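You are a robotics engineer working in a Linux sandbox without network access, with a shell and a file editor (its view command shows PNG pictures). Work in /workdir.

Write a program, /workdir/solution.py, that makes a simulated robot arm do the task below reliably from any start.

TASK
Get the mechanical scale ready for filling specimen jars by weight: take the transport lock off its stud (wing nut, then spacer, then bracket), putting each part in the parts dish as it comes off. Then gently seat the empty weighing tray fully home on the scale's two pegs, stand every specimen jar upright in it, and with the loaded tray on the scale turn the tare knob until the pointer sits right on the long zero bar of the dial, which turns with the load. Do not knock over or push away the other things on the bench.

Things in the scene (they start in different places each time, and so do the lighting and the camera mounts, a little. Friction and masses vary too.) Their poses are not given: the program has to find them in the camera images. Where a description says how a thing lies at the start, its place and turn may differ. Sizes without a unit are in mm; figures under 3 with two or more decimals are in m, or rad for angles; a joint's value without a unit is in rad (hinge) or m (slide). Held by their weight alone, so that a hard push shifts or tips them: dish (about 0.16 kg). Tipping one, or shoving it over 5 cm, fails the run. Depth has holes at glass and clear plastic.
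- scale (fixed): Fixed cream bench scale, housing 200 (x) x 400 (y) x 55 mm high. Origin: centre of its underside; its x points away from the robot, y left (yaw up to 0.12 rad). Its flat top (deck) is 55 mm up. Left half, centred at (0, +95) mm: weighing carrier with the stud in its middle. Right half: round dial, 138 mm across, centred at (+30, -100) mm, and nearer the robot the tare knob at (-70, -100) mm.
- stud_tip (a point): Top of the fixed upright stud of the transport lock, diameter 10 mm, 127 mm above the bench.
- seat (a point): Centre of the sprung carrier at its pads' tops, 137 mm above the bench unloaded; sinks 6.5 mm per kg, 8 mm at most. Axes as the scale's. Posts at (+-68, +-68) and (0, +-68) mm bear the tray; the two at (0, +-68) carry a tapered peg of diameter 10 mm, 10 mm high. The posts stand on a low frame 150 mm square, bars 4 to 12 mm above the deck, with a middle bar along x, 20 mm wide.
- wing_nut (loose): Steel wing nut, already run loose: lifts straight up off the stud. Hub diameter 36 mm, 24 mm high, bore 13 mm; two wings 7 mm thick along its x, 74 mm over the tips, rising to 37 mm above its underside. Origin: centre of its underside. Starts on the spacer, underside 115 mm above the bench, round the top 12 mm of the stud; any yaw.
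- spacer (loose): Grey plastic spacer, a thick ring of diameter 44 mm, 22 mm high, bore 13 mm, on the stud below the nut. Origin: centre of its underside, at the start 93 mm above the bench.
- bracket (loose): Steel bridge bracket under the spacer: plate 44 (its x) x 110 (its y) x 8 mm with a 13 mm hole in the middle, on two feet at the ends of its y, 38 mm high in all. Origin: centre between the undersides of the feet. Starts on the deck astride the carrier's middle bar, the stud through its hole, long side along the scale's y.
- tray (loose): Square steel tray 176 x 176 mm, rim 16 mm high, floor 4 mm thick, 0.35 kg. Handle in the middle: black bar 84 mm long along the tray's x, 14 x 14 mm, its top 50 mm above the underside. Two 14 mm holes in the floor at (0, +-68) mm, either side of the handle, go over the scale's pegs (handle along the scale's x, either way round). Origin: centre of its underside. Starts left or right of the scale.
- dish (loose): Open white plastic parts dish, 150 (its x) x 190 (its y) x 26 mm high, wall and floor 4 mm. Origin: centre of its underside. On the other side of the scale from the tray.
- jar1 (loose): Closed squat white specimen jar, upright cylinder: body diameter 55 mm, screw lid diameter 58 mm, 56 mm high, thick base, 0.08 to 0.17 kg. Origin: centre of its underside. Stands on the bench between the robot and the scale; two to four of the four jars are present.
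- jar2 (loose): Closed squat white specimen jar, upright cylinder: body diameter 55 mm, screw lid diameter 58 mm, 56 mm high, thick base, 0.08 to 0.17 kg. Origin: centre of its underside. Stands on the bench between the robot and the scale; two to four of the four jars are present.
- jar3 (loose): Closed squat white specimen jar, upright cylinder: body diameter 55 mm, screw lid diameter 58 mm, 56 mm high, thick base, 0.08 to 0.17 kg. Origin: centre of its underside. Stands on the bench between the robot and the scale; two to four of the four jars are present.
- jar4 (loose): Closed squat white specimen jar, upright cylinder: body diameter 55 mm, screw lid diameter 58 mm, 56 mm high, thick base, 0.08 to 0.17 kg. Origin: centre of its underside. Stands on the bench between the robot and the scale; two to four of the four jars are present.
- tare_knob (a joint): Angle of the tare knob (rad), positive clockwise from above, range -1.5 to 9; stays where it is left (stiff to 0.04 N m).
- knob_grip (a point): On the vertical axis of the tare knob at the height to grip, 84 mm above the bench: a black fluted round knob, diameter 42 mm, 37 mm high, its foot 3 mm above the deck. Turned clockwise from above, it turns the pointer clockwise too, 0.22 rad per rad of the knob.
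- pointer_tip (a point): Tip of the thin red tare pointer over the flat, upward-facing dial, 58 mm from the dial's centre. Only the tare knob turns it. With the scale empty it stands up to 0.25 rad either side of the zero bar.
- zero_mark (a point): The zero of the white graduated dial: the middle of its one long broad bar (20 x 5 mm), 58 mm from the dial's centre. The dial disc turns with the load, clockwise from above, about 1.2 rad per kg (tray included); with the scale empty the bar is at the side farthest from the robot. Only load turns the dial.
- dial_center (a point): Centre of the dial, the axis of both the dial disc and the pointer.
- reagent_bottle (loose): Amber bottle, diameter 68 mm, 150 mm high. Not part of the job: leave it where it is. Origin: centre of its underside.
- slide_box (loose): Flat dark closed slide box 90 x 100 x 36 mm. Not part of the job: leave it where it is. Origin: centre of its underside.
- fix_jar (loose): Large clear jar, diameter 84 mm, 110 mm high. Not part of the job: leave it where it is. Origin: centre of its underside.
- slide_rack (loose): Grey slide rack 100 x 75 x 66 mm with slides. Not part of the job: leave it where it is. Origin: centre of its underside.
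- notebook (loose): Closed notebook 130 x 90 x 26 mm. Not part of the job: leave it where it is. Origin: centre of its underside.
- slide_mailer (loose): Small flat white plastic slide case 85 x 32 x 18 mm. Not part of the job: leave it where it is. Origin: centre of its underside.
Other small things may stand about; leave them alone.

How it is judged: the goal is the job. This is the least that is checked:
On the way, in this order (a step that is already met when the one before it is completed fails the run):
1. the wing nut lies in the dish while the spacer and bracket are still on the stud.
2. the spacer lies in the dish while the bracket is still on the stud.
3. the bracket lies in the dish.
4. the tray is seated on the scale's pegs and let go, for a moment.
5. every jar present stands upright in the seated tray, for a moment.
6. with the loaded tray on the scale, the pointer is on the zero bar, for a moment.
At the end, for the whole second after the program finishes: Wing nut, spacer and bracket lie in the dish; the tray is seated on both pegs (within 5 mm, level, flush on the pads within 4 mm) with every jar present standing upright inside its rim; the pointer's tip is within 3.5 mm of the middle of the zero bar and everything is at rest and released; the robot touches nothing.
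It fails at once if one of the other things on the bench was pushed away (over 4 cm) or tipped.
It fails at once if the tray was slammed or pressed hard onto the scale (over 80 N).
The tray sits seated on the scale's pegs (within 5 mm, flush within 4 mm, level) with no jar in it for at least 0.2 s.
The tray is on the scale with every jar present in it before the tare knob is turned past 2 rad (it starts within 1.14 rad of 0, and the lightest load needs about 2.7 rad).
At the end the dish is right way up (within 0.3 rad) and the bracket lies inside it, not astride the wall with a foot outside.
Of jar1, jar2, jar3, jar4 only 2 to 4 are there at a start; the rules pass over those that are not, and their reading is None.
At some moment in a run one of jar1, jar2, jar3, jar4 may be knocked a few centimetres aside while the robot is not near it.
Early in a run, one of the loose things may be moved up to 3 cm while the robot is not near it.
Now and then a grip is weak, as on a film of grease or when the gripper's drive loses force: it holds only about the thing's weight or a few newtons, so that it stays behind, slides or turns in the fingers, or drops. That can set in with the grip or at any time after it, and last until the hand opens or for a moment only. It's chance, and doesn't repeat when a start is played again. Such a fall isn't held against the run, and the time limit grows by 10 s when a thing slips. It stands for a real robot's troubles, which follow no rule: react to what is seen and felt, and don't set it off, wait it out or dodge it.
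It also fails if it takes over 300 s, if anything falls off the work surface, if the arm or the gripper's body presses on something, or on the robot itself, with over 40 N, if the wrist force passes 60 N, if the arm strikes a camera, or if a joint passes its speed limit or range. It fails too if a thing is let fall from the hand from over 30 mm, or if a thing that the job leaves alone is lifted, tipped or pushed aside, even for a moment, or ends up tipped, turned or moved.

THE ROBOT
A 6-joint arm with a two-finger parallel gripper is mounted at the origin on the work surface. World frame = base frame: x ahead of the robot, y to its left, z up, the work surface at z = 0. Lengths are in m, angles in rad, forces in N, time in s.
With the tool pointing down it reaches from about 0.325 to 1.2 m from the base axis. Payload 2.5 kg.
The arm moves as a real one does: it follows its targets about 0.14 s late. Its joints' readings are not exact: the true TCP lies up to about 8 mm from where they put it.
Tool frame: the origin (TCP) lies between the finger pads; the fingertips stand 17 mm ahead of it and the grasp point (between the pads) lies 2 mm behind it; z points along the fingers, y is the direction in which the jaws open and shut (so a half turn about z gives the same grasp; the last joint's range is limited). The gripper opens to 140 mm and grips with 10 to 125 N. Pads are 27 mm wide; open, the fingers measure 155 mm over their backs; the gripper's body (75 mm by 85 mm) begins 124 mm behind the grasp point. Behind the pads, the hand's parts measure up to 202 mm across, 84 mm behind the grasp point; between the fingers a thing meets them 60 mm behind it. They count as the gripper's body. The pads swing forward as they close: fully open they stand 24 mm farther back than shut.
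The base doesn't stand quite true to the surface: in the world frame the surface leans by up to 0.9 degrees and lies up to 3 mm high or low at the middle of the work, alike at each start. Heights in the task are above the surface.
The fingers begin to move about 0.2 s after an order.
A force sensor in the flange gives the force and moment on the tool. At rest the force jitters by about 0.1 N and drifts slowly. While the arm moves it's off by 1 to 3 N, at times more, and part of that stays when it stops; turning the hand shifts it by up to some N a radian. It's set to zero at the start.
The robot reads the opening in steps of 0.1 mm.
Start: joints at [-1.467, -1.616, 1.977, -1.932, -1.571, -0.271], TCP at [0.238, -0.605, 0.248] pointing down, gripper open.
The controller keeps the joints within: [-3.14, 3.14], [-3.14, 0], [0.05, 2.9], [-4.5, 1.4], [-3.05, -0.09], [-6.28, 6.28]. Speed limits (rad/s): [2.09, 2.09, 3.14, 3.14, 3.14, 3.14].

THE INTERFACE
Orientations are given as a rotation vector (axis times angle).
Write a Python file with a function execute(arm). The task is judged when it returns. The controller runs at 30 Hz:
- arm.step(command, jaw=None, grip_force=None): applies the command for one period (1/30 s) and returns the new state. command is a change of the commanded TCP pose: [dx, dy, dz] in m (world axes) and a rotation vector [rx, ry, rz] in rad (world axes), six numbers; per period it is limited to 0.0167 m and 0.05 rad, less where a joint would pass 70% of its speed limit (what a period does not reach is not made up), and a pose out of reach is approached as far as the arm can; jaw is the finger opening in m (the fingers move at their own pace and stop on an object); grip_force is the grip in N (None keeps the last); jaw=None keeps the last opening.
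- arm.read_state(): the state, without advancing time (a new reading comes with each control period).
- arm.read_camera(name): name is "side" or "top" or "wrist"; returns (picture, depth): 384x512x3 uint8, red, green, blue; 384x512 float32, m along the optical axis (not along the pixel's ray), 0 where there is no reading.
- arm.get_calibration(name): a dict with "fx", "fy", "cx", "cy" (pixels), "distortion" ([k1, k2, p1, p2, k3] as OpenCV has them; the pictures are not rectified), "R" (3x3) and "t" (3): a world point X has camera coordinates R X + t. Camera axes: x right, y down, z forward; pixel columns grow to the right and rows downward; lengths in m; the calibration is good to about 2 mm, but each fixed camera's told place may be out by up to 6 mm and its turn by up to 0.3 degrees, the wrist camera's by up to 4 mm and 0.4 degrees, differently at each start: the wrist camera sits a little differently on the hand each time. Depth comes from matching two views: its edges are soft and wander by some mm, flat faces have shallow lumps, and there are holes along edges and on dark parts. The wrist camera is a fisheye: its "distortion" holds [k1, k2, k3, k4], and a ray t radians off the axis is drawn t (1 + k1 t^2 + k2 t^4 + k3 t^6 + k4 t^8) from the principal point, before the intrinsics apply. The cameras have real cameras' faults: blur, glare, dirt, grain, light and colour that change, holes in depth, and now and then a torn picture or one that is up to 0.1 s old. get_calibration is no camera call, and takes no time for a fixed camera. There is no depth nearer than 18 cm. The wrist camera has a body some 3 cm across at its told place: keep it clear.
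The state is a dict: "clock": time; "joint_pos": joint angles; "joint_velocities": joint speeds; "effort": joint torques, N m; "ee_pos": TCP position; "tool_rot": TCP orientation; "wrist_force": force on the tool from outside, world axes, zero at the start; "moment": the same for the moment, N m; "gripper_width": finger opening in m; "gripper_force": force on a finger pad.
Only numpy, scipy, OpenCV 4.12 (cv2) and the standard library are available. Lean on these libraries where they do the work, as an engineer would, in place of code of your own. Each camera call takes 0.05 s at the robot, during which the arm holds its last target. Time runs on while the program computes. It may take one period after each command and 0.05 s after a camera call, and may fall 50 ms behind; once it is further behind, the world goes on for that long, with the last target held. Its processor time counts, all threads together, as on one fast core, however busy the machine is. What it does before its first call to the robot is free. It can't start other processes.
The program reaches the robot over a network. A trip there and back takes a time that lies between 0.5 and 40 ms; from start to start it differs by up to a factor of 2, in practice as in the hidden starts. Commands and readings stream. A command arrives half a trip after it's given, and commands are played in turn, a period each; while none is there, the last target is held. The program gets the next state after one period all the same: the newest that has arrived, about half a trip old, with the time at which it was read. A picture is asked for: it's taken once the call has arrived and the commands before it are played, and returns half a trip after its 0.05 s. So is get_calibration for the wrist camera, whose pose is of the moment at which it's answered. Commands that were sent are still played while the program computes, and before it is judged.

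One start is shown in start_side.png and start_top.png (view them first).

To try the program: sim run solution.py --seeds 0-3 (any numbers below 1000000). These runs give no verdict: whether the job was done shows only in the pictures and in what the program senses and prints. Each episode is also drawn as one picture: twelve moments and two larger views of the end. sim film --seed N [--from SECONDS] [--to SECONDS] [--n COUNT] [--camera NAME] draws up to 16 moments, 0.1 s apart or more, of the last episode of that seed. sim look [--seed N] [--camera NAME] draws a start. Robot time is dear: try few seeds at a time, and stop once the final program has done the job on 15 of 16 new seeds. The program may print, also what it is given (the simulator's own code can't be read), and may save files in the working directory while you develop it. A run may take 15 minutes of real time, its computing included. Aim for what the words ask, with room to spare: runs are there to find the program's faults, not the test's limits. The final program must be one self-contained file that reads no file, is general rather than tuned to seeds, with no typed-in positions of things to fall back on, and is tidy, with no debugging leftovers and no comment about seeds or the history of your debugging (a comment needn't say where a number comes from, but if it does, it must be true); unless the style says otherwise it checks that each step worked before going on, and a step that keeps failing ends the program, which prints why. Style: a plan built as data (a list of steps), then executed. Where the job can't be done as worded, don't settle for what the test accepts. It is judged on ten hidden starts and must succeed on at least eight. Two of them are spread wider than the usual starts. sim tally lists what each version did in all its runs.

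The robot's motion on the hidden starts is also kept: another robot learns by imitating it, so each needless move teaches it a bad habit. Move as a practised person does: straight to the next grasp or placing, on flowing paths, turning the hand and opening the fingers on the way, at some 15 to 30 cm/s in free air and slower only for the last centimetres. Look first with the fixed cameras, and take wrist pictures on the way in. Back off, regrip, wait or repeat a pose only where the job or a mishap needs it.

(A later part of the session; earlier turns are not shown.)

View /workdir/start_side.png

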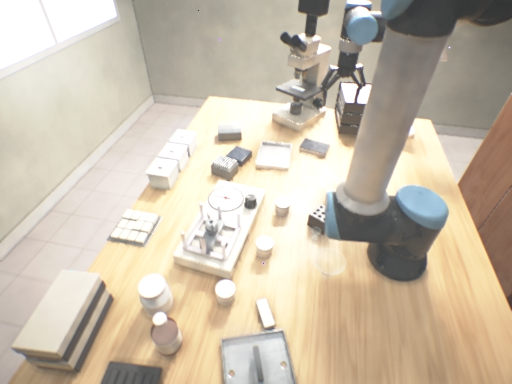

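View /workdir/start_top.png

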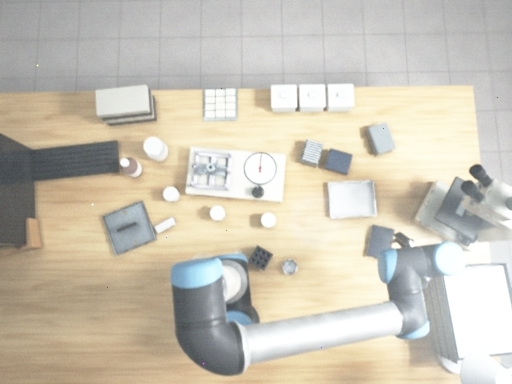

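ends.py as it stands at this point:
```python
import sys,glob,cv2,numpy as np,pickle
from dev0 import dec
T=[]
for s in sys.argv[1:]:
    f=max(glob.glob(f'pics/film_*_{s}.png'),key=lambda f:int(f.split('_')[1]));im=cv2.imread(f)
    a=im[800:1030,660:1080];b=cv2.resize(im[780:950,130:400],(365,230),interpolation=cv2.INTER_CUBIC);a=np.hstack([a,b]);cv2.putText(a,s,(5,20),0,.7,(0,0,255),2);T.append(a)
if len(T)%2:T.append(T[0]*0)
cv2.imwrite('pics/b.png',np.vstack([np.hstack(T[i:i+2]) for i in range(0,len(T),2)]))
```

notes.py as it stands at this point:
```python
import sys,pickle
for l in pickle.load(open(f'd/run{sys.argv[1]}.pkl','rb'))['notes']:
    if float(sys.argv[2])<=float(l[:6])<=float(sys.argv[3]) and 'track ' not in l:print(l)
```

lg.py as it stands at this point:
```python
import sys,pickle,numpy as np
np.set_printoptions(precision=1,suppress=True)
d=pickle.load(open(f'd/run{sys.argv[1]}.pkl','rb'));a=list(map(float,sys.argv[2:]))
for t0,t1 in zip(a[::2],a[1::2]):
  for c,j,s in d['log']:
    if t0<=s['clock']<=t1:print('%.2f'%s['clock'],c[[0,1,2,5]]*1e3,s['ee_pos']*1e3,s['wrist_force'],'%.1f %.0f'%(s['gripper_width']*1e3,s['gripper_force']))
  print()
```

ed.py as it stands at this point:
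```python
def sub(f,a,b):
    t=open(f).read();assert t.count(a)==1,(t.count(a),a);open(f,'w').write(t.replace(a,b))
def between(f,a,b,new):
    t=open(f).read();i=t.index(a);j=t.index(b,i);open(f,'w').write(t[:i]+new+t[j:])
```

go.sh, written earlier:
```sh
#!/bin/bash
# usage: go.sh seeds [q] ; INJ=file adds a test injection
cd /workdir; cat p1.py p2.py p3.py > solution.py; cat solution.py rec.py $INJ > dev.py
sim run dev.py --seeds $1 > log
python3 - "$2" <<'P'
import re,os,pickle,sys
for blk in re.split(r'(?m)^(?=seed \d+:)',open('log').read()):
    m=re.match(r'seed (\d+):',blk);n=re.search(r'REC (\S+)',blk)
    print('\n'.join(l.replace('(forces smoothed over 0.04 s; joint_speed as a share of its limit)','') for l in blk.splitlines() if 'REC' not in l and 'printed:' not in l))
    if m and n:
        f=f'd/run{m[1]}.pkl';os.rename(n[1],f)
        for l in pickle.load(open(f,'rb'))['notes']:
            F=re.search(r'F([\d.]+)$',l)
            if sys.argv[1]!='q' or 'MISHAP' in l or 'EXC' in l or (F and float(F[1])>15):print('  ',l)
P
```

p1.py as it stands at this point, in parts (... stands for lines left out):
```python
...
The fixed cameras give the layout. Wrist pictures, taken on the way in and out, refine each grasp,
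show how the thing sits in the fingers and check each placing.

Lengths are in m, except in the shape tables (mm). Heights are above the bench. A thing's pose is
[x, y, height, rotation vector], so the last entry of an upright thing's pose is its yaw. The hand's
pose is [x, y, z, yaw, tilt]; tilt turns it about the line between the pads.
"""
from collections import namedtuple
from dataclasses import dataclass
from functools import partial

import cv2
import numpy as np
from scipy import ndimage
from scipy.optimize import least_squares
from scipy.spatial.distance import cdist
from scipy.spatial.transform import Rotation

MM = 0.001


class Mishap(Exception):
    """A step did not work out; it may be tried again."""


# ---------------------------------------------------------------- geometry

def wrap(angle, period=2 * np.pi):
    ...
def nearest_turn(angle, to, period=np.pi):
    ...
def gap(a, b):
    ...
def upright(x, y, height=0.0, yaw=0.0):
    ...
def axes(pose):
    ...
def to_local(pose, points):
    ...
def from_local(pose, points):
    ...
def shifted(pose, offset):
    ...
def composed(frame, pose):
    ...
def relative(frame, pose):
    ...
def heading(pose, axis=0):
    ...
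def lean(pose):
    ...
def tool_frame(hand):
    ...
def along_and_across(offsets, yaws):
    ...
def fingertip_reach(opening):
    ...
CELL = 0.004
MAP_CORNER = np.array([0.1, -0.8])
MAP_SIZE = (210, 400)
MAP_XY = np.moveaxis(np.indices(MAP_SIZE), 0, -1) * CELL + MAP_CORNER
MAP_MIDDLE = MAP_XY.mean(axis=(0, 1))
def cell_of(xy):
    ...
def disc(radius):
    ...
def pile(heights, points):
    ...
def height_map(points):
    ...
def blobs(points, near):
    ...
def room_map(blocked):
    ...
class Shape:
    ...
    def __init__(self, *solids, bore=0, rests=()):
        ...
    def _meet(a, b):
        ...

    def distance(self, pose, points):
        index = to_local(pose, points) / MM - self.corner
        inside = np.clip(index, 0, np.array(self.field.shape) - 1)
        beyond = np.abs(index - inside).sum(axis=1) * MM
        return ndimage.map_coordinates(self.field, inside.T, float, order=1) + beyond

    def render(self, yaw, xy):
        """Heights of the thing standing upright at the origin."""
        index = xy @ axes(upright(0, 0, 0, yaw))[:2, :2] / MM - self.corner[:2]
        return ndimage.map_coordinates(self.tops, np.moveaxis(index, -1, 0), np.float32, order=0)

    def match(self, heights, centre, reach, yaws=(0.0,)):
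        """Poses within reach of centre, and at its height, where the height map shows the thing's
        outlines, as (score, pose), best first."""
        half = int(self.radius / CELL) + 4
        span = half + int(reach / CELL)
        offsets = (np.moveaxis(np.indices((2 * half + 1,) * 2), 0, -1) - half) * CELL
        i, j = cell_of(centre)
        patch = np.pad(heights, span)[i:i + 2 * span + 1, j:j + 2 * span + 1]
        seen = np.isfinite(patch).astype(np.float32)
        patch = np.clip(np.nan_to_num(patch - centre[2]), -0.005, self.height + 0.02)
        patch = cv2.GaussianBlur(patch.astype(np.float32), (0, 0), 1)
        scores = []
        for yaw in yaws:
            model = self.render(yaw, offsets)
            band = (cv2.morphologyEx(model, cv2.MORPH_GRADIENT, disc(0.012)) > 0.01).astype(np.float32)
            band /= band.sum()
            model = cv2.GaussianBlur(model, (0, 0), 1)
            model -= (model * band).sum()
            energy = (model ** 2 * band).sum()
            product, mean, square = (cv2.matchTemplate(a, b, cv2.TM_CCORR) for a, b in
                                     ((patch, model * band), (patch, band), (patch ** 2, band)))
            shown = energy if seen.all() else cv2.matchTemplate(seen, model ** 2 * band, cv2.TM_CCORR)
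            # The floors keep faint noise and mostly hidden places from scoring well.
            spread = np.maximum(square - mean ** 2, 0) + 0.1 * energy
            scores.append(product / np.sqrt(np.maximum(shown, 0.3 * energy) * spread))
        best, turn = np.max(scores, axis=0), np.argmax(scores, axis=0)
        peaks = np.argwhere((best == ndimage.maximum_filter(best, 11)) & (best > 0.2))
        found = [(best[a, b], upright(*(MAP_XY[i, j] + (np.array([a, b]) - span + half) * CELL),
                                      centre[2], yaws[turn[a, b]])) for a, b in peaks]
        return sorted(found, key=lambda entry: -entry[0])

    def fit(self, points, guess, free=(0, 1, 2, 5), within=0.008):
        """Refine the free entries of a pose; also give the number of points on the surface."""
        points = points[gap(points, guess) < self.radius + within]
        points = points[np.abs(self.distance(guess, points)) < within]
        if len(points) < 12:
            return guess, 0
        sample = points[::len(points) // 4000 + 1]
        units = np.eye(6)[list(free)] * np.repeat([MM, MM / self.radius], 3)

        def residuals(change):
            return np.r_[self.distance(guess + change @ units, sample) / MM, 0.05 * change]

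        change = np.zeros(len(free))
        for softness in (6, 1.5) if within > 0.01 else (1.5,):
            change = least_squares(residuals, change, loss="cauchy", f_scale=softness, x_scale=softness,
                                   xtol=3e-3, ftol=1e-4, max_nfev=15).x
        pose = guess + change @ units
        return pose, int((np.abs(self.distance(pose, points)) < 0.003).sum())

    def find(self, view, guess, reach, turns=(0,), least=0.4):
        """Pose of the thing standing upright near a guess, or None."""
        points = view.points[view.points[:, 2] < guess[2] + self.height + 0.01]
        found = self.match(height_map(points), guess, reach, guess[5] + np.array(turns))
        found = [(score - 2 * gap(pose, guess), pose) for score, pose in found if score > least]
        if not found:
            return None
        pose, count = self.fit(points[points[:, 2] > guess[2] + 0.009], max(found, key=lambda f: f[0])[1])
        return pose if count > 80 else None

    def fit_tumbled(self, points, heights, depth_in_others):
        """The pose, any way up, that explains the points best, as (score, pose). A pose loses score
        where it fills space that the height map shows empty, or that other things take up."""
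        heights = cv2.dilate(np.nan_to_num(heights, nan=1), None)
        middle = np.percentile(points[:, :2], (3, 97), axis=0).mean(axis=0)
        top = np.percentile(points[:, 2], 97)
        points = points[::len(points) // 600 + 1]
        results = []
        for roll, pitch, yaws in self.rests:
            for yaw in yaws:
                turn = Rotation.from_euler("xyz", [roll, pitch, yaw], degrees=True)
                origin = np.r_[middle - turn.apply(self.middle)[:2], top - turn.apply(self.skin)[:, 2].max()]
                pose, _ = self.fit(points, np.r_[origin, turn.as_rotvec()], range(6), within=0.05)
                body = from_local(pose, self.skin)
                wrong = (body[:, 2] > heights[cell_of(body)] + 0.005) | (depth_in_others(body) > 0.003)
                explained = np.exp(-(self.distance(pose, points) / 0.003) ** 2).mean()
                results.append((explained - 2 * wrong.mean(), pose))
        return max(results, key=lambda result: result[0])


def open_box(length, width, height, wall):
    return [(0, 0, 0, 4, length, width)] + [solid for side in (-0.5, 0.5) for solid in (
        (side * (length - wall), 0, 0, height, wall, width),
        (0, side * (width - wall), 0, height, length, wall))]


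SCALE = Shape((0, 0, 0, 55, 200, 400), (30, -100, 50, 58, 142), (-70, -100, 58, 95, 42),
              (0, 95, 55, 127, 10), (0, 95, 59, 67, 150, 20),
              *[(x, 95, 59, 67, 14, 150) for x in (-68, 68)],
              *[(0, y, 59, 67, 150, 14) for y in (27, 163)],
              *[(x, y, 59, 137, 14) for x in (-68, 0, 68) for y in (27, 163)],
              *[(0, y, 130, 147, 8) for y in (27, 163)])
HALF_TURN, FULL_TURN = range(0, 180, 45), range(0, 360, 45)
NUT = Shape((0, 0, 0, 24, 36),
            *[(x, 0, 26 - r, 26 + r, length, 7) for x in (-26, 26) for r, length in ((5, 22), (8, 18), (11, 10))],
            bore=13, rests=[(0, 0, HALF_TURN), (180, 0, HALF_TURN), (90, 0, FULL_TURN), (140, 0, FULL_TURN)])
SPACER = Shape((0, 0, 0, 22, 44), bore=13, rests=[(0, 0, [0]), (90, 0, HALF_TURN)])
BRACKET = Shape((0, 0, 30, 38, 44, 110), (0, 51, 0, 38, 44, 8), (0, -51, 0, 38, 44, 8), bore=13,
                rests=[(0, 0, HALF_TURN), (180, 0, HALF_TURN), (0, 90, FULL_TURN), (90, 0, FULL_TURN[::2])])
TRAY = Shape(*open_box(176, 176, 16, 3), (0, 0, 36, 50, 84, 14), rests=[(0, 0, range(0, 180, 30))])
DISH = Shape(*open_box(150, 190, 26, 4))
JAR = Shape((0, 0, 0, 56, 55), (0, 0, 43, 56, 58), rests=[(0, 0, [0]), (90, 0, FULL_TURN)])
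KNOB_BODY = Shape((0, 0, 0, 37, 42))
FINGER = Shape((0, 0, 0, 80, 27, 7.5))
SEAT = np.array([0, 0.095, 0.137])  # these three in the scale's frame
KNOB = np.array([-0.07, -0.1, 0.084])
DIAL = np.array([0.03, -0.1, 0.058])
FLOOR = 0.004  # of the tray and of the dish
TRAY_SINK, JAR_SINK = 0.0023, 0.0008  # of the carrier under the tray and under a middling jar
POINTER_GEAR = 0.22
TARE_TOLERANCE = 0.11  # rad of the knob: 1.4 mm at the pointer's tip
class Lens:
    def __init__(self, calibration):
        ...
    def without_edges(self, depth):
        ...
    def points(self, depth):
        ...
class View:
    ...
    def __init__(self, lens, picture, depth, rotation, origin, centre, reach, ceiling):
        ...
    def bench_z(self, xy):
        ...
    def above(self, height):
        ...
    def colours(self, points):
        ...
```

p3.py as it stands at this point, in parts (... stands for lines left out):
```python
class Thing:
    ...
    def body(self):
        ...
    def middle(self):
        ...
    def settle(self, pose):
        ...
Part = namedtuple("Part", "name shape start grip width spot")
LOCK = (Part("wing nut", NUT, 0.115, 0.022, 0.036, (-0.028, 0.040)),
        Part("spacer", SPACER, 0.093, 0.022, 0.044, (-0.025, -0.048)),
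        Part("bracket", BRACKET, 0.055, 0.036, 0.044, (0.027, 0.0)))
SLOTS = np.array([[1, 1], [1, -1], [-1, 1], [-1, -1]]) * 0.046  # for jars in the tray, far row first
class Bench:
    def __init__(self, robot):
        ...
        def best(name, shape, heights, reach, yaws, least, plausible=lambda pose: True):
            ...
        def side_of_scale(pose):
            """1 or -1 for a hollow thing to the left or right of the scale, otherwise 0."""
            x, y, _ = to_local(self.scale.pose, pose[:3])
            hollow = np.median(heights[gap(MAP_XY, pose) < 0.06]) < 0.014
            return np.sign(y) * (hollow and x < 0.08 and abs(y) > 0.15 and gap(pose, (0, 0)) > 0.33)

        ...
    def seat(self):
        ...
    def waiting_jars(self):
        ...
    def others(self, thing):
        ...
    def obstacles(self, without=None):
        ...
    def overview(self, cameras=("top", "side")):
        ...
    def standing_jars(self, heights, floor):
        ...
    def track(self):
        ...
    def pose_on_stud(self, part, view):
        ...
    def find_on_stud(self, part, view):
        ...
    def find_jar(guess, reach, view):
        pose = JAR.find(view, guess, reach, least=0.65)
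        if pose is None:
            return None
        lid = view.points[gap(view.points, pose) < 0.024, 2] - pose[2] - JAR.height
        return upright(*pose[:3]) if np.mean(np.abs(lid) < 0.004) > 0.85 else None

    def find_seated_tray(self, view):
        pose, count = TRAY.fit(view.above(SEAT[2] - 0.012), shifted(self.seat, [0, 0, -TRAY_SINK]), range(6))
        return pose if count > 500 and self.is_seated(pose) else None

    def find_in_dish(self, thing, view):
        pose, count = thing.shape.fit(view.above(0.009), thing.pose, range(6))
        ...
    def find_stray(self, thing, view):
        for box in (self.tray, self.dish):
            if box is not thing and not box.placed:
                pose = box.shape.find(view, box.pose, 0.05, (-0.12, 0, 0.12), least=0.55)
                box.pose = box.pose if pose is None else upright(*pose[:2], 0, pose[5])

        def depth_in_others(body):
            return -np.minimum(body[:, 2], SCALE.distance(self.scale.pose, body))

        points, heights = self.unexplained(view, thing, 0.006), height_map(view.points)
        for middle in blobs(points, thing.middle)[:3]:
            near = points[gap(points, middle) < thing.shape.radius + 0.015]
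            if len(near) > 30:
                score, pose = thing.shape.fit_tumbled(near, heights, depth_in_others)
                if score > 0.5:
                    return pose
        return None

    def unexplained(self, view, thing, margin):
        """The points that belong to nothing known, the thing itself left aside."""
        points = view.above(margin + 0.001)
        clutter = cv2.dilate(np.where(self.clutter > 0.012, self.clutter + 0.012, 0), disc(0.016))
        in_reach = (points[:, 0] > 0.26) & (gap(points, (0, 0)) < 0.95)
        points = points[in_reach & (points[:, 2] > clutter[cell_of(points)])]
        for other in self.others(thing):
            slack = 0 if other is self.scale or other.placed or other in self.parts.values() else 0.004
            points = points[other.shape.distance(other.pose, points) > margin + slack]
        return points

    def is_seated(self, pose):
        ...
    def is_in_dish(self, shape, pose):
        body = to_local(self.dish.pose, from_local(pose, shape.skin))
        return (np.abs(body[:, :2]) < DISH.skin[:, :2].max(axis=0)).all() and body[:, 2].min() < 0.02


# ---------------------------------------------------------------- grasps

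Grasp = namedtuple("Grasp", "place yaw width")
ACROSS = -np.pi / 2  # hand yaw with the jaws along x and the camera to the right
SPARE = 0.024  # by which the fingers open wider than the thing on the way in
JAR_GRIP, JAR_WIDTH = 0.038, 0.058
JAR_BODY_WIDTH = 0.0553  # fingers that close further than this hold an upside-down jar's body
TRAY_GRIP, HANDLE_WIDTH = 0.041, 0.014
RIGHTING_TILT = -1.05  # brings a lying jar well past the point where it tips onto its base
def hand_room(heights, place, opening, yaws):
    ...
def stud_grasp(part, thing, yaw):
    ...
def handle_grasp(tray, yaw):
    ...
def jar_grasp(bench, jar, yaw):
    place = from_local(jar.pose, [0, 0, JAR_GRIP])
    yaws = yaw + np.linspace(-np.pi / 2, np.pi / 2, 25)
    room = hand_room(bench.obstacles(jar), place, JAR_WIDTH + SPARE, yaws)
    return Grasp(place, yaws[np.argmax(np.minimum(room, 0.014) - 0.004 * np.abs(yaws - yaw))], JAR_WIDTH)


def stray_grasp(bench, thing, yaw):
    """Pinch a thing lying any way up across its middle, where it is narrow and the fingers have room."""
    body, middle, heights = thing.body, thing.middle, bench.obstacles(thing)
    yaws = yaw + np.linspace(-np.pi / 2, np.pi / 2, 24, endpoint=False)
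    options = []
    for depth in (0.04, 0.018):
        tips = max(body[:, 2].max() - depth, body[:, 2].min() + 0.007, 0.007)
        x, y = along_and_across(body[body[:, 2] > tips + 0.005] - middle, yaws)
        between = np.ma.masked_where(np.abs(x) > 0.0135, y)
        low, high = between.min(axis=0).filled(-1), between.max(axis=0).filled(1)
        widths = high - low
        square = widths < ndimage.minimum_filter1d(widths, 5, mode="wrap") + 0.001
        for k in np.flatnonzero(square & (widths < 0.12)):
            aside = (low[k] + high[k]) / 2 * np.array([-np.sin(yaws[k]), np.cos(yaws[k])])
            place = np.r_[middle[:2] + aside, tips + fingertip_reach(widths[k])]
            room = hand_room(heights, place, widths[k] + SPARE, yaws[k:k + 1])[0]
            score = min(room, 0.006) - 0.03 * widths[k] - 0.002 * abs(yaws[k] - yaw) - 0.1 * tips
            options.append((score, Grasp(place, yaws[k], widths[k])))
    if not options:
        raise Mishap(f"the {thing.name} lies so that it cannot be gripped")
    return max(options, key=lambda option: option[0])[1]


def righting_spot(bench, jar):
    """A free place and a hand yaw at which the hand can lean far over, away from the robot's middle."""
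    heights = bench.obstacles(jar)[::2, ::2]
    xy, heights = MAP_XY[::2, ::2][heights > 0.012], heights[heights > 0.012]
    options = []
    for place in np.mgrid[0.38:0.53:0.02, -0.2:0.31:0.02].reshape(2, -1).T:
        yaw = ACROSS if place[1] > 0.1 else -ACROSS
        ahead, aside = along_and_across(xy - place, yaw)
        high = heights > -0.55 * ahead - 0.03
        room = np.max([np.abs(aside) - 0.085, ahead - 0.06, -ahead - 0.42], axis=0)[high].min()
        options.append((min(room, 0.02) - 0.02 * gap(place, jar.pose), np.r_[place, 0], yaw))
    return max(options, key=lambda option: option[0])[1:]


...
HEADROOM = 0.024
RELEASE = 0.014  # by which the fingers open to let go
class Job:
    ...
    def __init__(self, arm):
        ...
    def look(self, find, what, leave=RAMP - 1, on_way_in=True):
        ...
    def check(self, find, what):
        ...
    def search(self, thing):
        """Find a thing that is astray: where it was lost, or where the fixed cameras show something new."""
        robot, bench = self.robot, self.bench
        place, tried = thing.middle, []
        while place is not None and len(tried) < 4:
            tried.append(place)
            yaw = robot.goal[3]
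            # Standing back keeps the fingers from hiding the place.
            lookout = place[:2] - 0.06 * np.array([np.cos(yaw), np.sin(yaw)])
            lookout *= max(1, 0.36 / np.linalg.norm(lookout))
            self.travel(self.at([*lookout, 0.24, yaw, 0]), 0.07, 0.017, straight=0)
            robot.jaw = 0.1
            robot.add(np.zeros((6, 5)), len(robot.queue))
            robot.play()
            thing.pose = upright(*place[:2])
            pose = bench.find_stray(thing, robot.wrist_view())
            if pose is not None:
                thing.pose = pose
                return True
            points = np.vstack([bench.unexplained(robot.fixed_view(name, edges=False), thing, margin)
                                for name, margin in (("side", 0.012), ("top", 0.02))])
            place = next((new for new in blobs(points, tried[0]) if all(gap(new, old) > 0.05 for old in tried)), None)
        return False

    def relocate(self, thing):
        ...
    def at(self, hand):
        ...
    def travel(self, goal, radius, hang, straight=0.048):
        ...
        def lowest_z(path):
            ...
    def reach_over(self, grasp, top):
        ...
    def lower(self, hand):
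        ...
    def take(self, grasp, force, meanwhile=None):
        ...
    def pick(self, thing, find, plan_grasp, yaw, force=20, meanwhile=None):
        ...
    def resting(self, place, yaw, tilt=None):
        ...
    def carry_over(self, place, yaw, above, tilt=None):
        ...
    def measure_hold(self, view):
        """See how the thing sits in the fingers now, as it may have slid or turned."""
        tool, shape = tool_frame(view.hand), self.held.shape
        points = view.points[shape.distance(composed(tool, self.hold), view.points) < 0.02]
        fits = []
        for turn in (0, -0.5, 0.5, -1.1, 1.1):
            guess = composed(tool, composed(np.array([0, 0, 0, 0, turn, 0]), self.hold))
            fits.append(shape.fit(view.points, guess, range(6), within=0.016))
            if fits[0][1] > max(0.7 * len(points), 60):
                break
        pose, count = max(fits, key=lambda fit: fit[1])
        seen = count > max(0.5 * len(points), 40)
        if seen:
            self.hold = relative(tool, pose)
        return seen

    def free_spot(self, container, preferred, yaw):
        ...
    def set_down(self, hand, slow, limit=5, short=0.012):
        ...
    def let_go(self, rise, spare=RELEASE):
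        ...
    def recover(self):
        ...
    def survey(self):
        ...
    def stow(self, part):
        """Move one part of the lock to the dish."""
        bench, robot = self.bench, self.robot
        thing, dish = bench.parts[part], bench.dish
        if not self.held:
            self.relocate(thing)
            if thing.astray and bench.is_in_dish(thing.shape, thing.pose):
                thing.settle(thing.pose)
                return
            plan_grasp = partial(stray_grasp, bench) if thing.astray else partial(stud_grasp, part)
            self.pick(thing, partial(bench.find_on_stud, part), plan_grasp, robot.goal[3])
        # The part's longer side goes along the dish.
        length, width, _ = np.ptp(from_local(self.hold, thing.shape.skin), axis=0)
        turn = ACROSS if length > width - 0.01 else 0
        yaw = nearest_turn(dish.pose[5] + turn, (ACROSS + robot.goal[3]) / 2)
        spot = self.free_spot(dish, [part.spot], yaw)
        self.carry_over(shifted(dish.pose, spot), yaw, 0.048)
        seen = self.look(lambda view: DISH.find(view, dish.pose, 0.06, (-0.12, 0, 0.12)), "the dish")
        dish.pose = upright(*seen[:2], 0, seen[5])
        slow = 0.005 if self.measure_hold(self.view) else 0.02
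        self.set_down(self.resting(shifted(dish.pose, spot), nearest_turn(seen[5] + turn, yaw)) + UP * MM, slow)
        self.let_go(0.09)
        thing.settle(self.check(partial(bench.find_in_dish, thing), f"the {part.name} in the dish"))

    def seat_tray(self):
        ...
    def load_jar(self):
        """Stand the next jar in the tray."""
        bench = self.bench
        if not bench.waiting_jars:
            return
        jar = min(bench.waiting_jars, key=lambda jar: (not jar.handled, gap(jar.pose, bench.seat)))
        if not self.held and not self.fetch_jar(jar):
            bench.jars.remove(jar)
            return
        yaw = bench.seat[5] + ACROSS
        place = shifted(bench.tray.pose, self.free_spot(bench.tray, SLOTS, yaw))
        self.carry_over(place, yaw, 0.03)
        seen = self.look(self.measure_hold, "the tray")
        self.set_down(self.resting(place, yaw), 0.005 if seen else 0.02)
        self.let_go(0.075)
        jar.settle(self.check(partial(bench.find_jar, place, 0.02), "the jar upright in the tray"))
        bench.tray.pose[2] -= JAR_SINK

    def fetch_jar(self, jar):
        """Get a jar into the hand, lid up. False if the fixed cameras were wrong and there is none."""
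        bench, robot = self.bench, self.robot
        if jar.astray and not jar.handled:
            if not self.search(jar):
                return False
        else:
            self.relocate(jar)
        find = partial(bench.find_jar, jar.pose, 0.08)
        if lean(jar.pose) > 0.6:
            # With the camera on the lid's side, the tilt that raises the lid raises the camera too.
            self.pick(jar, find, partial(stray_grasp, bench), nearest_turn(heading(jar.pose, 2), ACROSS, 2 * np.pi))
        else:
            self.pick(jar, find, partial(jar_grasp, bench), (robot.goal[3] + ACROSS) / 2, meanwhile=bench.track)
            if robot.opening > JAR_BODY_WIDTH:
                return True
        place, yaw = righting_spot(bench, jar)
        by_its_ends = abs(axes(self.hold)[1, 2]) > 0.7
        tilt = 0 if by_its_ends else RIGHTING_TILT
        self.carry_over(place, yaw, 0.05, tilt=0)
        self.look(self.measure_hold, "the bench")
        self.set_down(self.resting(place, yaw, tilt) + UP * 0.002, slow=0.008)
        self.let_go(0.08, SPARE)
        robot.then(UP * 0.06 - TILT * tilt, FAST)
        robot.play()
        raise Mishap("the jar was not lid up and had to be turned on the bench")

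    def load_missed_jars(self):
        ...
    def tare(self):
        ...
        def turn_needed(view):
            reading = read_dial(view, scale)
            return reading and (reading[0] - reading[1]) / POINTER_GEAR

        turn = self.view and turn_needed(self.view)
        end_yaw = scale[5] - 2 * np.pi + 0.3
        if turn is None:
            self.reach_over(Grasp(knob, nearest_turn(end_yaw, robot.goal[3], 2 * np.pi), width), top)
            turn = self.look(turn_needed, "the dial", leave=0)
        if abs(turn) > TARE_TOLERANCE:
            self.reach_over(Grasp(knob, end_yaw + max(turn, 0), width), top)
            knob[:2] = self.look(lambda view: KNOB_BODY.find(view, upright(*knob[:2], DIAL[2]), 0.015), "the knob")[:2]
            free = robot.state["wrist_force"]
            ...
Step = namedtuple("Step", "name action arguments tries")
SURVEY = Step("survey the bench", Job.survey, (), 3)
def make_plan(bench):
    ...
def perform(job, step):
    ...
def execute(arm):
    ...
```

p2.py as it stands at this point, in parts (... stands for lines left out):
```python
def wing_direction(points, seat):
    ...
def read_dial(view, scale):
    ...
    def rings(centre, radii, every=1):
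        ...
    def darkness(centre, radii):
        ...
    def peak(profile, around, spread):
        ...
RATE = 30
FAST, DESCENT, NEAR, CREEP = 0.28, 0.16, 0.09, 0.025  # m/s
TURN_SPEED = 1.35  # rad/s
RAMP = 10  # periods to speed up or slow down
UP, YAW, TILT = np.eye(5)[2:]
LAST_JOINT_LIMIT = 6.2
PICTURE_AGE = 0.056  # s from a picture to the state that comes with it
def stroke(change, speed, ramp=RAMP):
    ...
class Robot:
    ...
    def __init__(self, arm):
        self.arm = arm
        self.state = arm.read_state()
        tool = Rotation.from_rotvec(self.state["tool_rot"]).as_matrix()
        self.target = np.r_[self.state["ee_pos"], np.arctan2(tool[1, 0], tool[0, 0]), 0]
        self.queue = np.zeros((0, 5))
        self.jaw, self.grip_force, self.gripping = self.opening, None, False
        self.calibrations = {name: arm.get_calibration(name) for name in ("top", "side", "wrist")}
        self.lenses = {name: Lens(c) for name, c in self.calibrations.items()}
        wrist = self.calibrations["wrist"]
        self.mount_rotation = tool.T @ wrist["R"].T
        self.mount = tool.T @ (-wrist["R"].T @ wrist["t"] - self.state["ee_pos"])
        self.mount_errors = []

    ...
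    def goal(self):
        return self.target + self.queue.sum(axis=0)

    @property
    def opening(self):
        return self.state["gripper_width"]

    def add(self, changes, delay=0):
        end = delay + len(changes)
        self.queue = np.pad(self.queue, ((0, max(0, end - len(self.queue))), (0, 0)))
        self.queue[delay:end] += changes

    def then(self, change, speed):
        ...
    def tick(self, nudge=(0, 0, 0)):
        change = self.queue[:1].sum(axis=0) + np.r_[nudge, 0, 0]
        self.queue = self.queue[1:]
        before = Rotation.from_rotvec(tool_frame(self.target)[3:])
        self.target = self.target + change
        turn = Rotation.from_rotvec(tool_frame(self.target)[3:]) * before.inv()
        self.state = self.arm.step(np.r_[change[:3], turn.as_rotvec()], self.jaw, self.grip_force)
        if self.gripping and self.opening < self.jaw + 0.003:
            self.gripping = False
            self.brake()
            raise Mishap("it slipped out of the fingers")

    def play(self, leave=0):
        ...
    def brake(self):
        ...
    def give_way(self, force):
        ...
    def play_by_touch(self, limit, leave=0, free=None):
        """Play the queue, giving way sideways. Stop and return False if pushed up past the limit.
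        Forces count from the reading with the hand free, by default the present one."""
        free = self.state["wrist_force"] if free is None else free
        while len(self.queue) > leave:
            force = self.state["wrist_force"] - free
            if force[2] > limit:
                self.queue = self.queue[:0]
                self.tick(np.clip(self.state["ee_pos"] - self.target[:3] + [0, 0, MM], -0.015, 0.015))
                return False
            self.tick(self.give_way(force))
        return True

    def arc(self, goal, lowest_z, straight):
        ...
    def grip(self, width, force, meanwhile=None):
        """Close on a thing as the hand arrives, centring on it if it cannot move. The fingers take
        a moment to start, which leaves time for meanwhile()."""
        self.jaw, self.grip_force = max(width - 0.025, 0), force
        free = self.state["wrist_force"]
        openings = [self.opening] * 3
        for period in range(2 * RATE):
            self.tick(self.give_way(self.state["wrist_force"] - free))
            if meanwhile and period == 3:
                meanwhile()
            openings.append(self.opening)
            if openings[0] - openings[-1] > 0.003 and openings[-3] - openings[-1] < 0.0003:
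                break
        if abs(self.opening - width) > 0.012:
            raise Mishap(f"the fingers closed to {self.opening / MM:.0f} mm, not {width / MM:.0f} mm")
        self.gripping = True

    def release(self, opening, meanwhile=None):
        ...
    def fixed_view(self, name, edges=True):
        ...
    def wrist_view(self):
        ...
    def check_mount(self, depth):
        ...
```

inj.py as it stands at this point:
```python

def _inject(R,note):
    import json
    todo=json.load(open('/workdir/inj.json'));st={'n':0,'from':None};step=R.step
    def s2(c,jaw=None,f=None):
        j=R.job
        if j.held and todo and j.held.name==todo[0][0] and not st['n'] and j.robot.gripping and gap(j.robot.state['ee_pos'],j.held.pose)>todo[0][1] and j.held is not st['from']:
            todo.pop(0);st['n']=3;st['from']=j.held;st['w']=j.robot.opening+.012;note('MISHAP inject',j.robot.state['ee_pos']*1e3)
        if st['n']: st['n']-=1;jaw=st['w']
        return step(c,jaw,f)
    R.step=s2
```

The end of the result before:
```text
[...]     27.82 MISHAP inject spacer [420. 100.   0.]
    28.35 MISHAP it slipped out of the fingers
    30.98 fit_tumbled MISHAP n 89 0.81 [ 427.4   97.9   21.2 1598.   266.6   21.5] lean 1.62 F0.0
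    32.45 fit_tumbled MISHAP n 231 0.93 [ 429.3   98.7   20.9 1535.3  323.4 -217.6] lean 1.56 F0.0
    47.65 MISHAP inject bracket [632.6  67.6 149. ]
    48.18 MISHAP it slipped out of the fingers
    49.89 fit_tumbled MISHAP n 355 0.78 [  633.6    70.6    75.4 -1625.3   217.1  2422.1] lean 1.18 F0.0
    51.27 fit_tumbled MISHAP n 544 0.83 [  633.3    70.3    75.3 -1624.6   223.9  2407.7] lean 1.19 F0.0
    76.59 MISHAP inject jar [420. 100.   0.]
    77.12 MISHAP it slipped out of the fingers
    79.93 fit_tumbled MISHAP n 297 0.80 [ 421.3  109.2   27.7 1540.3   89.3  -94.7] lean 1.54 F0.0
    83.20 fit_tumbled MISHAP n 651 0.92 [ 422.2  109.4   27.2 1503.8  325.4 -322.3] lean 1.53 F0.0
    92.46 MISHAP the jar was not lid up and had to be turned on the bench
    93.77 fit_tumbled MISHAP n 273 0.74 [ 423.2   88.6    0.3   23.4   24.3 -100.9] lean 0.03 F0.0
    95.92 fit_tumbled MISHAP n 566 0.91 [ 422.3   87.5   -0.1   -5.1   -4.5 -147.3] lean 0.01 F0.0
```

```bash
cd /workdir; sim film --seed 18 --from 84 --to 99 --n 12 --camera side; python3 ends.py 17 18; python3 notes.py 17 13 16; python3 lg.py 17 14.4 15.9 | awk 'NR%4==0'; python3 notes.py 17 53 60;  python3 notes.py 18 51 60; ls -t pics | head -3; sim tally | tail -5
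```

View /workdir/pics/b.png

```text
picture: /workdir/pics/part_0_18.png
 13.21 fit_tumbled MISHAP n 337 0.88 [  703.7    40.4    71.8  1222.1 -1144.9 -1157.7] lean 1.55 F0.0
 13.21 look the wing nut [  703.7    40.4    71.8  1222.1 -1144.9 -1157.7] lvl 8.6 pics 4 F5.8
 14.28 grip w 33.2 gf 23 at [  685.3    40.5    97.  -3141.6     0. ] F19.6
 14.28 take [685.3  40.4  88.4] -3.14 0.033 F19.6
 14.81 free_spot [-28.  40.   4.] F0.0
 15.88 MISHAP it slipped out of the fingers
14.51 [0.  0.  4.3 0. ] [685.1  40.5  99.8] [ 2.6 -2.2 -2.1] 33.2 20
14.64 [0.  0.  5.2 0. ] [684.9  40.5 112. ] [ 3.7 -2.4 -2.6] 33.1 20
14.78 [0.  0.  5.2 0. ] [685.1  40.4 131.1] [ 2.1 -3.  -1.8] 33.1 21
14.91 [0.  0.  5.6 0. ] [685.3  40.4 151.9] [ 1.6 -1.8 -1.3] 33.1 21
15.04 [0.  0.  6.7 0. ] [685.3  40.4 174. ] [ 2.5 -2.2 -1.5] 33.1 20
15.18 [-0.1 -0.1  2.4  0. ] [685.5  40.4 198.5] [ 2.1 -2.2  0.7] 33.1 20
15.31 [-3.5 -3.   0.   0.3] [684.8  39.6 214.2] [ 2.3 -1.6  0.3] 33.1 20
15.44 [-6.9 -6.   0.   0.6] [674.9  31.2 217.7] [ 4.2 -0.6  1. ] 33.1 20
15.57 [-7.  -6.1  0.   0.6] [652.5  11.5 218.3] [2.9 0.2 0.3] 33.1 20
15.71 [-7.  -6.1  0.   0.6] [625.6 -12.1 218.4] [ 2.  -1.6 -0.9] 34.0 8
15.84 [-7.  -6.1  0.   0.6] [597.9 -36.4 218.5] [ 3.7 -0.7 -0.1] 12.1 0
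 53.12 fit_tumbled MISHAP n 863 0.55 [ 676.   -20.6  106.  3188.1 -207.9    2.9] lean 3.09 F0.0
 53.12 look the bracket [ 676.   -20.6  106.  3188.1 -207.9    2.9] lvl 8.8 pics 16 F3.7
 54.56 grip w 111.8 gf 25 at [ 676.   -19.7   84.  -130.9   -0. ] F4.0
 54.56 take [676.  -19.7  75.2] -0.13 0.111 F4.0
 55.02 free_spot [28.  0.  4.] F0.0
 57.24 look the dish [ 370.7 -302.7    0.3    0.     0.    38.9] lvl 10.3 pics 17 F4.4
 57.24 measure_hold True [ -0.8   1.7 -29.6] up [   2.9  -13.7 -999.9] F0.0
 58.01 set_down short 9.0 tilt 0.00 F19.8
 58.28 let_go  F15.9
 58.81 look the bracket in the dish [  398.5  -298.5    49.6 -3141.5   -68.4     3.3] lvl 11.1 pics 18 F3.8
 51.27 fit_tumbled MISHAP n 544 0.83 [  633.3    70.3    75.3 -1624.6   223.9  2407.7] lean 1.19 F0.0
 51.27 look the bracket [  633.3    70.3    75.3 -1624.6   223.9  2407.7] lvl 9.2 pics 14 F3.4
 52.38 grip w 10.1 gf 20 at [  608.5    77.2   117.8 -1832.6    -0. ] F3.4
 52.38 take [608.5  77.2 108.6] -1.83 0.013 F3.4
 52.91 free_spot [27.  0.  4.] F0.0
 55.83 look the dish [ 492.5 -509.8   -0.5    0.     0.   143.5] lvl 11.3 pics 15 F3.9
 55.83 measure_hold True [ -0.  -33.3  25.3] up [   1.9  349.4 -937. ] F0.0
 57.03 set_down short 0.0 tilt 0.00 F3.6
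 57.32 let_go  F1.8
 57.84 look the bracket in the dish [  540.6  -503.5    26.4  2177.3   107.7 -2174.9] lvl 8.7 pics 16 F2.9
b.png
part_0_18.png
film_37_18.png
version 7, dev.py: 1 runs, on seeds 8; peak wrist force 12 N, highest fall 1 mm, largest shift of a thing to be left alone 0 mm
version 8, dev.py: 8 runs, on seeds 13-20; peak wrist force 21 N, highest fall 1 mm, largest shift of a thing to be left alone 0 mm
version 9, dev.py: 2 runs, on seeds 16-17; peak wrist force 23 N, highest fall 87 mm, largest shift of a thing to be left alone 0 mm
version 10, dev.py: 2 runs, on seeds 17-18; peak wrist force 15 N, highest fall 95 mm, largest shift of a thing to be left alone 0 mm
The program as it stands hasn't run.
```

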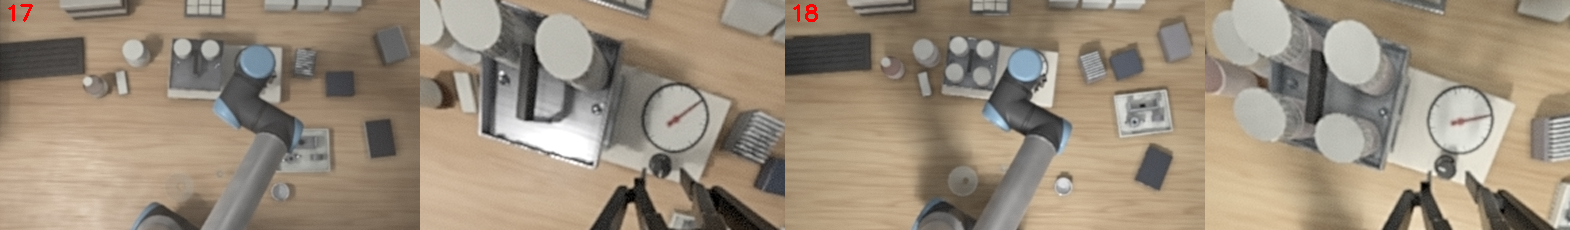

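View /workdir/pics/part_0_18.png

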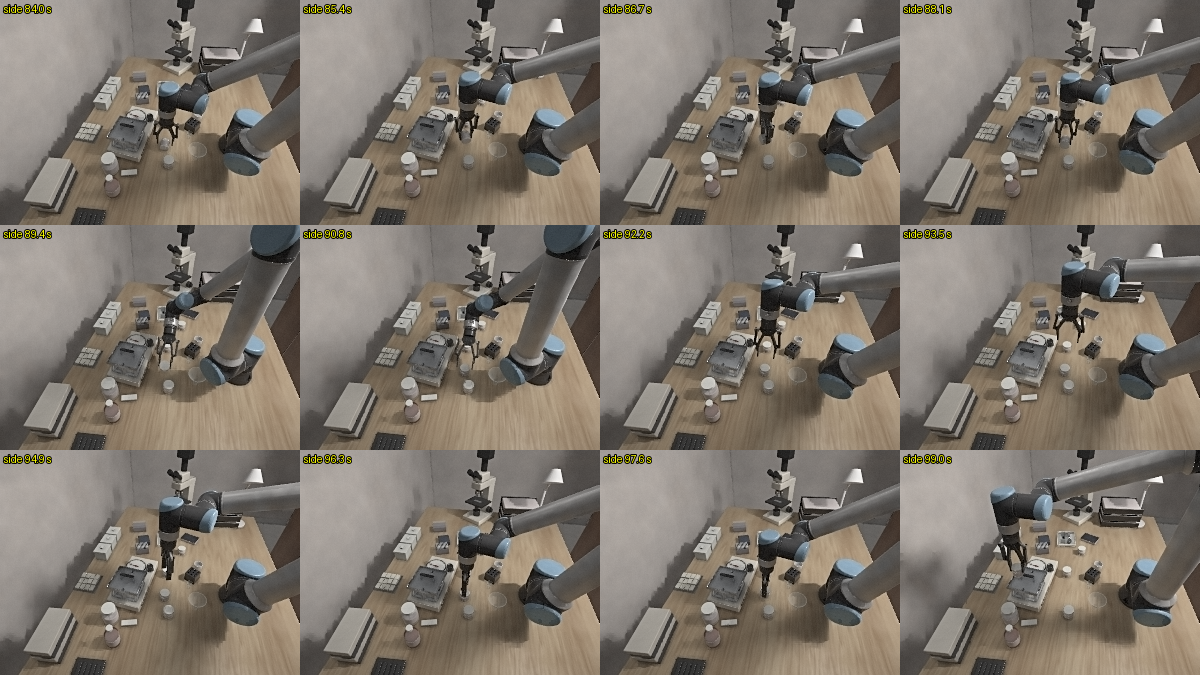

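```bash
cd /workdir; python3 - <<'E'
from ed import *
sub('p1.py',"        return pose, int((np.abs(self.distance(pose, points)) < 0.003).sum())\n",'''        return pose, int((self.misfit(pose, points) < 0.003).sum())
''')
sub('p1.py',"    def render(self",'''    def misfit(self, pose, points):
        """Distance from the surface; infinite on undersides, which no camera sees."""
        distance = self.distance(pose, points)
        underside = self.distance(pose, points + [0, 0, 0.5 * MM]) < distance - 0.35 * MM
        return np.where(underside, np.inf, np.abs(distance))

    def render(self''')
between('p1.py',"        results = []\n        for roll","def open_box",'''
        def scored(guess):
            pose, _ = self.fit(points, guess, range(6), within=0.05)
            body = from_local(pose, self.skin)
            wrong = (body[:, 2] > heights[cell_of(body)] + 0.005) | (depth_in_others(body) > 0.003)
            return np.exp(-(self.misfit(pose, points) / 0.003) ** 2).mean() - 2 * wrong.mean(), pose

        results = []
        for roll, pitch, yaws in self.rests:
            for yaw in yaws:
                turn = Rotation.from_euler("xyz", [roll, pitch, yaw], degrees=True)
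                origin = np.r_[middle - turn.apply(self.middle)[:2], top - turn.apply(self.skin)[:, 2].max()]
                results.append(scored(np.r_[origin, turn.as_rotvec()]))
        # A thin plate may have settled with its underside on the points, so start lower too.
        results.sort(key=SCORE)
        results += [scored(pose - upright(0, 0, 0.008)) for _, pose in results[-6:]]
        return max(results, key=SCORE)


''')
sub('p1.py',"sorted(found, key=lambda entry: -entry[0])","sorted(found, key=SCORE, reverse=True)")
sub('p1.py',"key=lambda f: f[0]","key=SCORE")
t=open('p3.py').read().replace("key=lambda option: option[0]","key=SCORE");open('p3.py','w').write(t)
sub('p1.py',"MM = 0.001\n","MM = 0.001\nSCORE = itemgetter(0)\n")
sub('p1.py',"from functools import partial\n","from functools import partial\nfrom operator import itemgetter\n")
sub('p1.py',"import namedtuple","import deque, namedtuple")
sub('p1.py',"(30, -100, 50, 58, 142), (-70, -100, 58, 95, 42),\n              (0, 95,","(30, -100, 50, 58, 142), (30, -100, 50, 64, 18),\n              (-70, -100, 58, 95, 42), (0, 95,")
between('p3.py',"        for turn in (0, -0.5","            if fits[0]",'''        for turn, slide in ((0, 0.004), (0, 0.014), (-0.5, 0.006), (0.5, 0.006), (-1.1, 0.006), (1.1, 0.006)):
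            guess = composed(tool, composed(np.array([0, 0, slide, 0, turn, 0]), self.hold))
            fits.append(shape.fit(view.points, guess, range(6), within=0.016))
''')
sub('p3.py',"if fits[0][1]","if fits[-1][1]")
between('p3.py',"        for middle in blobs(points, thing.middle)","    def unexplained",'''        best = (0.5, None)
        for middle in blobs(points, thing.middle)[:3]:
            near = points[gap(points, middle) < thing.shape.radius + 0.015]
            if len(near) > 30 and best[0] < 0.7:
                best = max(best, thing.shape.fit_tumbled(near, heights, depth_in_others), key=SCORE)
        return best[1]

''')
sub('p3.py',"            thing.pose = upright(*place[:2])\n","            if thing.shape is not JAR:\n                bench.track()\n            thing.pose = upright(*place[:2])\n")
# force baseline
sub('p2.py',"        self.queue = np.zeros((0, 5))\n","        self.queue = np.zeros((0, 5))\n        self.forces = deque([self.state[\"wrist_force\"]], maxlen=8)\n")
sub('p2.py',"    def add(self",'''    @property
    def steady_force(self):
        return np.mean(self.forces, axis=0)

    def add(self''')
sub('p2.py',"        if self.gripping and","        self.forces.append(self.state[\"wrist_force\"])\n        if self.gripping and")
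sub('p2.py','free = self.state["wrist_force"] if','free = self.steady_force if')
sub('p2.py','free = self.state["wrist_force"]\n','free = self.steady_force\n')
sub('p3.py','free = robot.state["wrist_force"]','free = robot.steady_force')
# survey
sub('p3.py','''            hollow = np.median(heights[gap(MAP_XY, pose) < 0.06]) < 0.014
            return np.sign(y) * (hollow and x < 0.08 and abs(y) > 0.15 and gap(pose, (0, 0)) > 0.33)''','''            hollow = np.percentile(heights[gap(MAP_XY, pose) < 0.075], 80) < 0.018
            return np.sign(y) * (hollow and x < 0.12 and abs(y) > 0.12 and 0.33 < gap(pose, (0, 0)) < 0.88)''')
# jar order and neighbours
sub('p3.py','"place yaw width")','"place yaw width room", defaults=[np.inf])')
sub('p3.py',"    return Grasp(place, yaws[np.argmax(np.minimum(room, 0.014) - 0.004 * np.abs(yaws - yaw))], JAR_WIDTH)","    best = np.argmax(np.minimum(room, 0.014) - 0.004 * np.abs(yaws - yaw))\n    return Grasp(place, yaws[best], JAR_WIDTH, room[best])")
sub('p3.py','''"""Stand the next jar in the tray."""''','''"""Stand a jar in the tray: the one already begun, or else the nearest that is not hemmed in."""''')
sub('p3.py',"key=lambda jar: (not jar.handled, gap(jar.pose, bench.seat)))","key=lambda jar: (\n            not jar.handled, jar_grasp(bench, jar, ACROSS).room < 0.008, gap(jar.pose, bench.seat)))")
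sub('p3.py',"    def find_seated_tray",'''    def find_waiting_jar(self, jar, view):
        """Also pins down the neighbours that the fingers must pass."""
        for other in self.waiting_jars:
            if other is not jar and gap(other.pose, jar.pose) < 0.11:
                pose = self.find_jar(other.pose, 0.02, view)
                other.pose = other.pose if pose is None else pose
        pose = self.find_jar(jar.pose, 0.08, view)
        if pose is None or any(other is not jar and gap(other.pose, pose) < 0.03 for other in self.jars):
            return None
        return pose

    def find_seated_tray''')
sub('p3.py',"partial(bench.find_jar, jar.pose, 0.08)","partial(bench.find_waiting_jar, jar)")
E
echo '[["tray",0.04]]' > inj.json; INJ=inj.py ./go.sh 11-12 q; cat > inj3.py <<'E'

def _inject(R,note):
    o=Job.set_down;done=[];sg=globals()['stray_grasp']
    def drop(j):
        note('MISHAP inject')
        for _ in range(4):R.step(np.zeros(6),j.robot.opening+.02)
        for _ in range(30):j.robot.tick()
    def sd(j,hand,*a,**k):
        if j.held.name=='tray' and len(done)==0: done.append(1);return o(j,hand+[.009,0,0,0,0],*a,**k)
        if j.held.name=='tray' and len(done)==1: done.append(1);j.robot.then(np.array([-.02,.01,0,.1,0]),.1);j.robot.play();drop(j)
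        if j.held.name=='jar' and len(done)==2:
            done.append(1);place,yaw=righting_spot(j.bench,j.held);j.carry_over(place,yaw,.08,tilt=0);j.robot.play();j.lower(j.resting(place,yaw,-1.1)+UP*.03);j.robot.play();drop(j)
        return o(j,hand,*a,**k)
    Job.set_down=sd
    def sg2(b,t,yaw):
        if t.name=='jar' and len(done)==3: done.append(1);yaw=nearest_turn(yaw+np.pi,ACROSS,2*np.pi)
        return sg(b,t,yaw)
    globals()['stray_grasp']=sg2
E
INJ=inj3.py ./go.sh 14 q
```

```text

seed 11: ran (61.22 s, 1.46 s of it while the program computed)
  peaks : {'wrist_N': 8.12, 'joint_speed': 0.43}
    put the bracket in the dish, try 1: it slipped out of the fingers
    seat the tray on the pegs, try 1: it slipped out of the fingers
    The scale is unlocked, loaded with 2 jars and tared.
    19.13 MISHAP it slipped out of the fingers
    30.45 MISHAP inject [ 469.6 -388.5  177.3]
    30.85 MISHAP it slipped out of the fingers
    32.33 fit_tumbled MISHAP n 300 -1.18 [  510.2  -330.3    43.3  -377.9  -421.9 -1413.8] lean 0.52 F0.0
    32.51 fit_tumbled MISHAP n 410 0.72 [ 510.1 -333.4    3.3    2.     0.5 3283.8] lean 0.00 F0.0
    34.01 fit_tumbled MISHAP n 570 0.87 [ 510.4 -333.7   -0.1    6.8   11.9  136.4] lean 0.01 F0.0
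seed 12: ran (64.47 s, 1.27 s of it while the program computed)
  peaks : {'wrist_N': 15.34, 'joint_speed': 0.42}
    seat the tray on the pegs, try 1: it slipped out of the fingers
    The scale is unlocked, loaded with 2 jars and tared.
2 run
    33.93 MISHAP inject [527.5 370.6 207.2]
    34.33 MISHAP it slipped out of the fingers
    36.01 fit_tumbled MISHAP n 309 0.71 [ 483.4  353.6    3.1  -11.6   -4.3 -253.1] lean 0.01 F0.0
    37.53 fit_tumbled MISHAP n 571 0.90 [ 481.4  354.3   -0.2   -7.1   -3.1 -251.1] lean 0.01 F0.0

seed 14: ran (95.55 s, 2.4 s of it while the program computed)
  peaks : {'wrist_N': 8.6, 'joint_speed': 0.55}
    seat the tray on the pegs, try 1: the tray met something on the way down
    seat the tray on the pegs, try 2: the tray met something on the way down
    stand jar 1 in the tray, try 1: it slipped out of the fingers
    stand jar 1 in the tray, try 2: the jar was not lid up and had to be turned on the bench
    stand jar 1 in the tray, try 3: the jar was not lid up and had to be turned on the bench
    The scale is unlocked, loaded with 2 jars and tared.
1 run
    32.43 MISHAP the tray met something on the way down
    34.19 MISHAP inject
    35.89 MISHAP the tray met something on the way down
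    49.94 MISHAP inject
    50.48 MISHAP it slipped out of the fingers
    53.38 fit_tumbled MISHAP n 256 0.79 [ 323.  -128.7   28.1 1463.4 -477.1    0.5] lean 1.54 F0.0
    55.81 fit_tumbled MISHAP n 553 0.91 [ 324.1 -128.5   27.4 1555.4  395.1 -929.6] lean 1.53 F0.0
    61.47 MISHAP the jar was not lid up and had to be turned on the bench
    62.73 fit_tumbled MISHAP n 296 0.81 [ 388.7 -159.    27.1  826.8 1347.7  817.2] lean 1.52 F0.0
    64.88 fit_tumbled MISHAP n 631 0.93 [ 392.2 -159.    27.4 1113.9 1198.5 1117.6] lean 1.52 F0.0
    72.83 MISHAP the jar was not lid up and had to be turned on the bench
    74.21 fit_tumbled MISHAP n 267 0.75 [ 420.6 -172.7   -0.1   11.6  -11.6   31.1] lean 0.02 F0.0
    76.42 fit_tumbled MISHAP n 580 0.91 [ 420.2 -174.7   -0.    10.9   -4.9 -218.4] lean 0.01 F0.0
```

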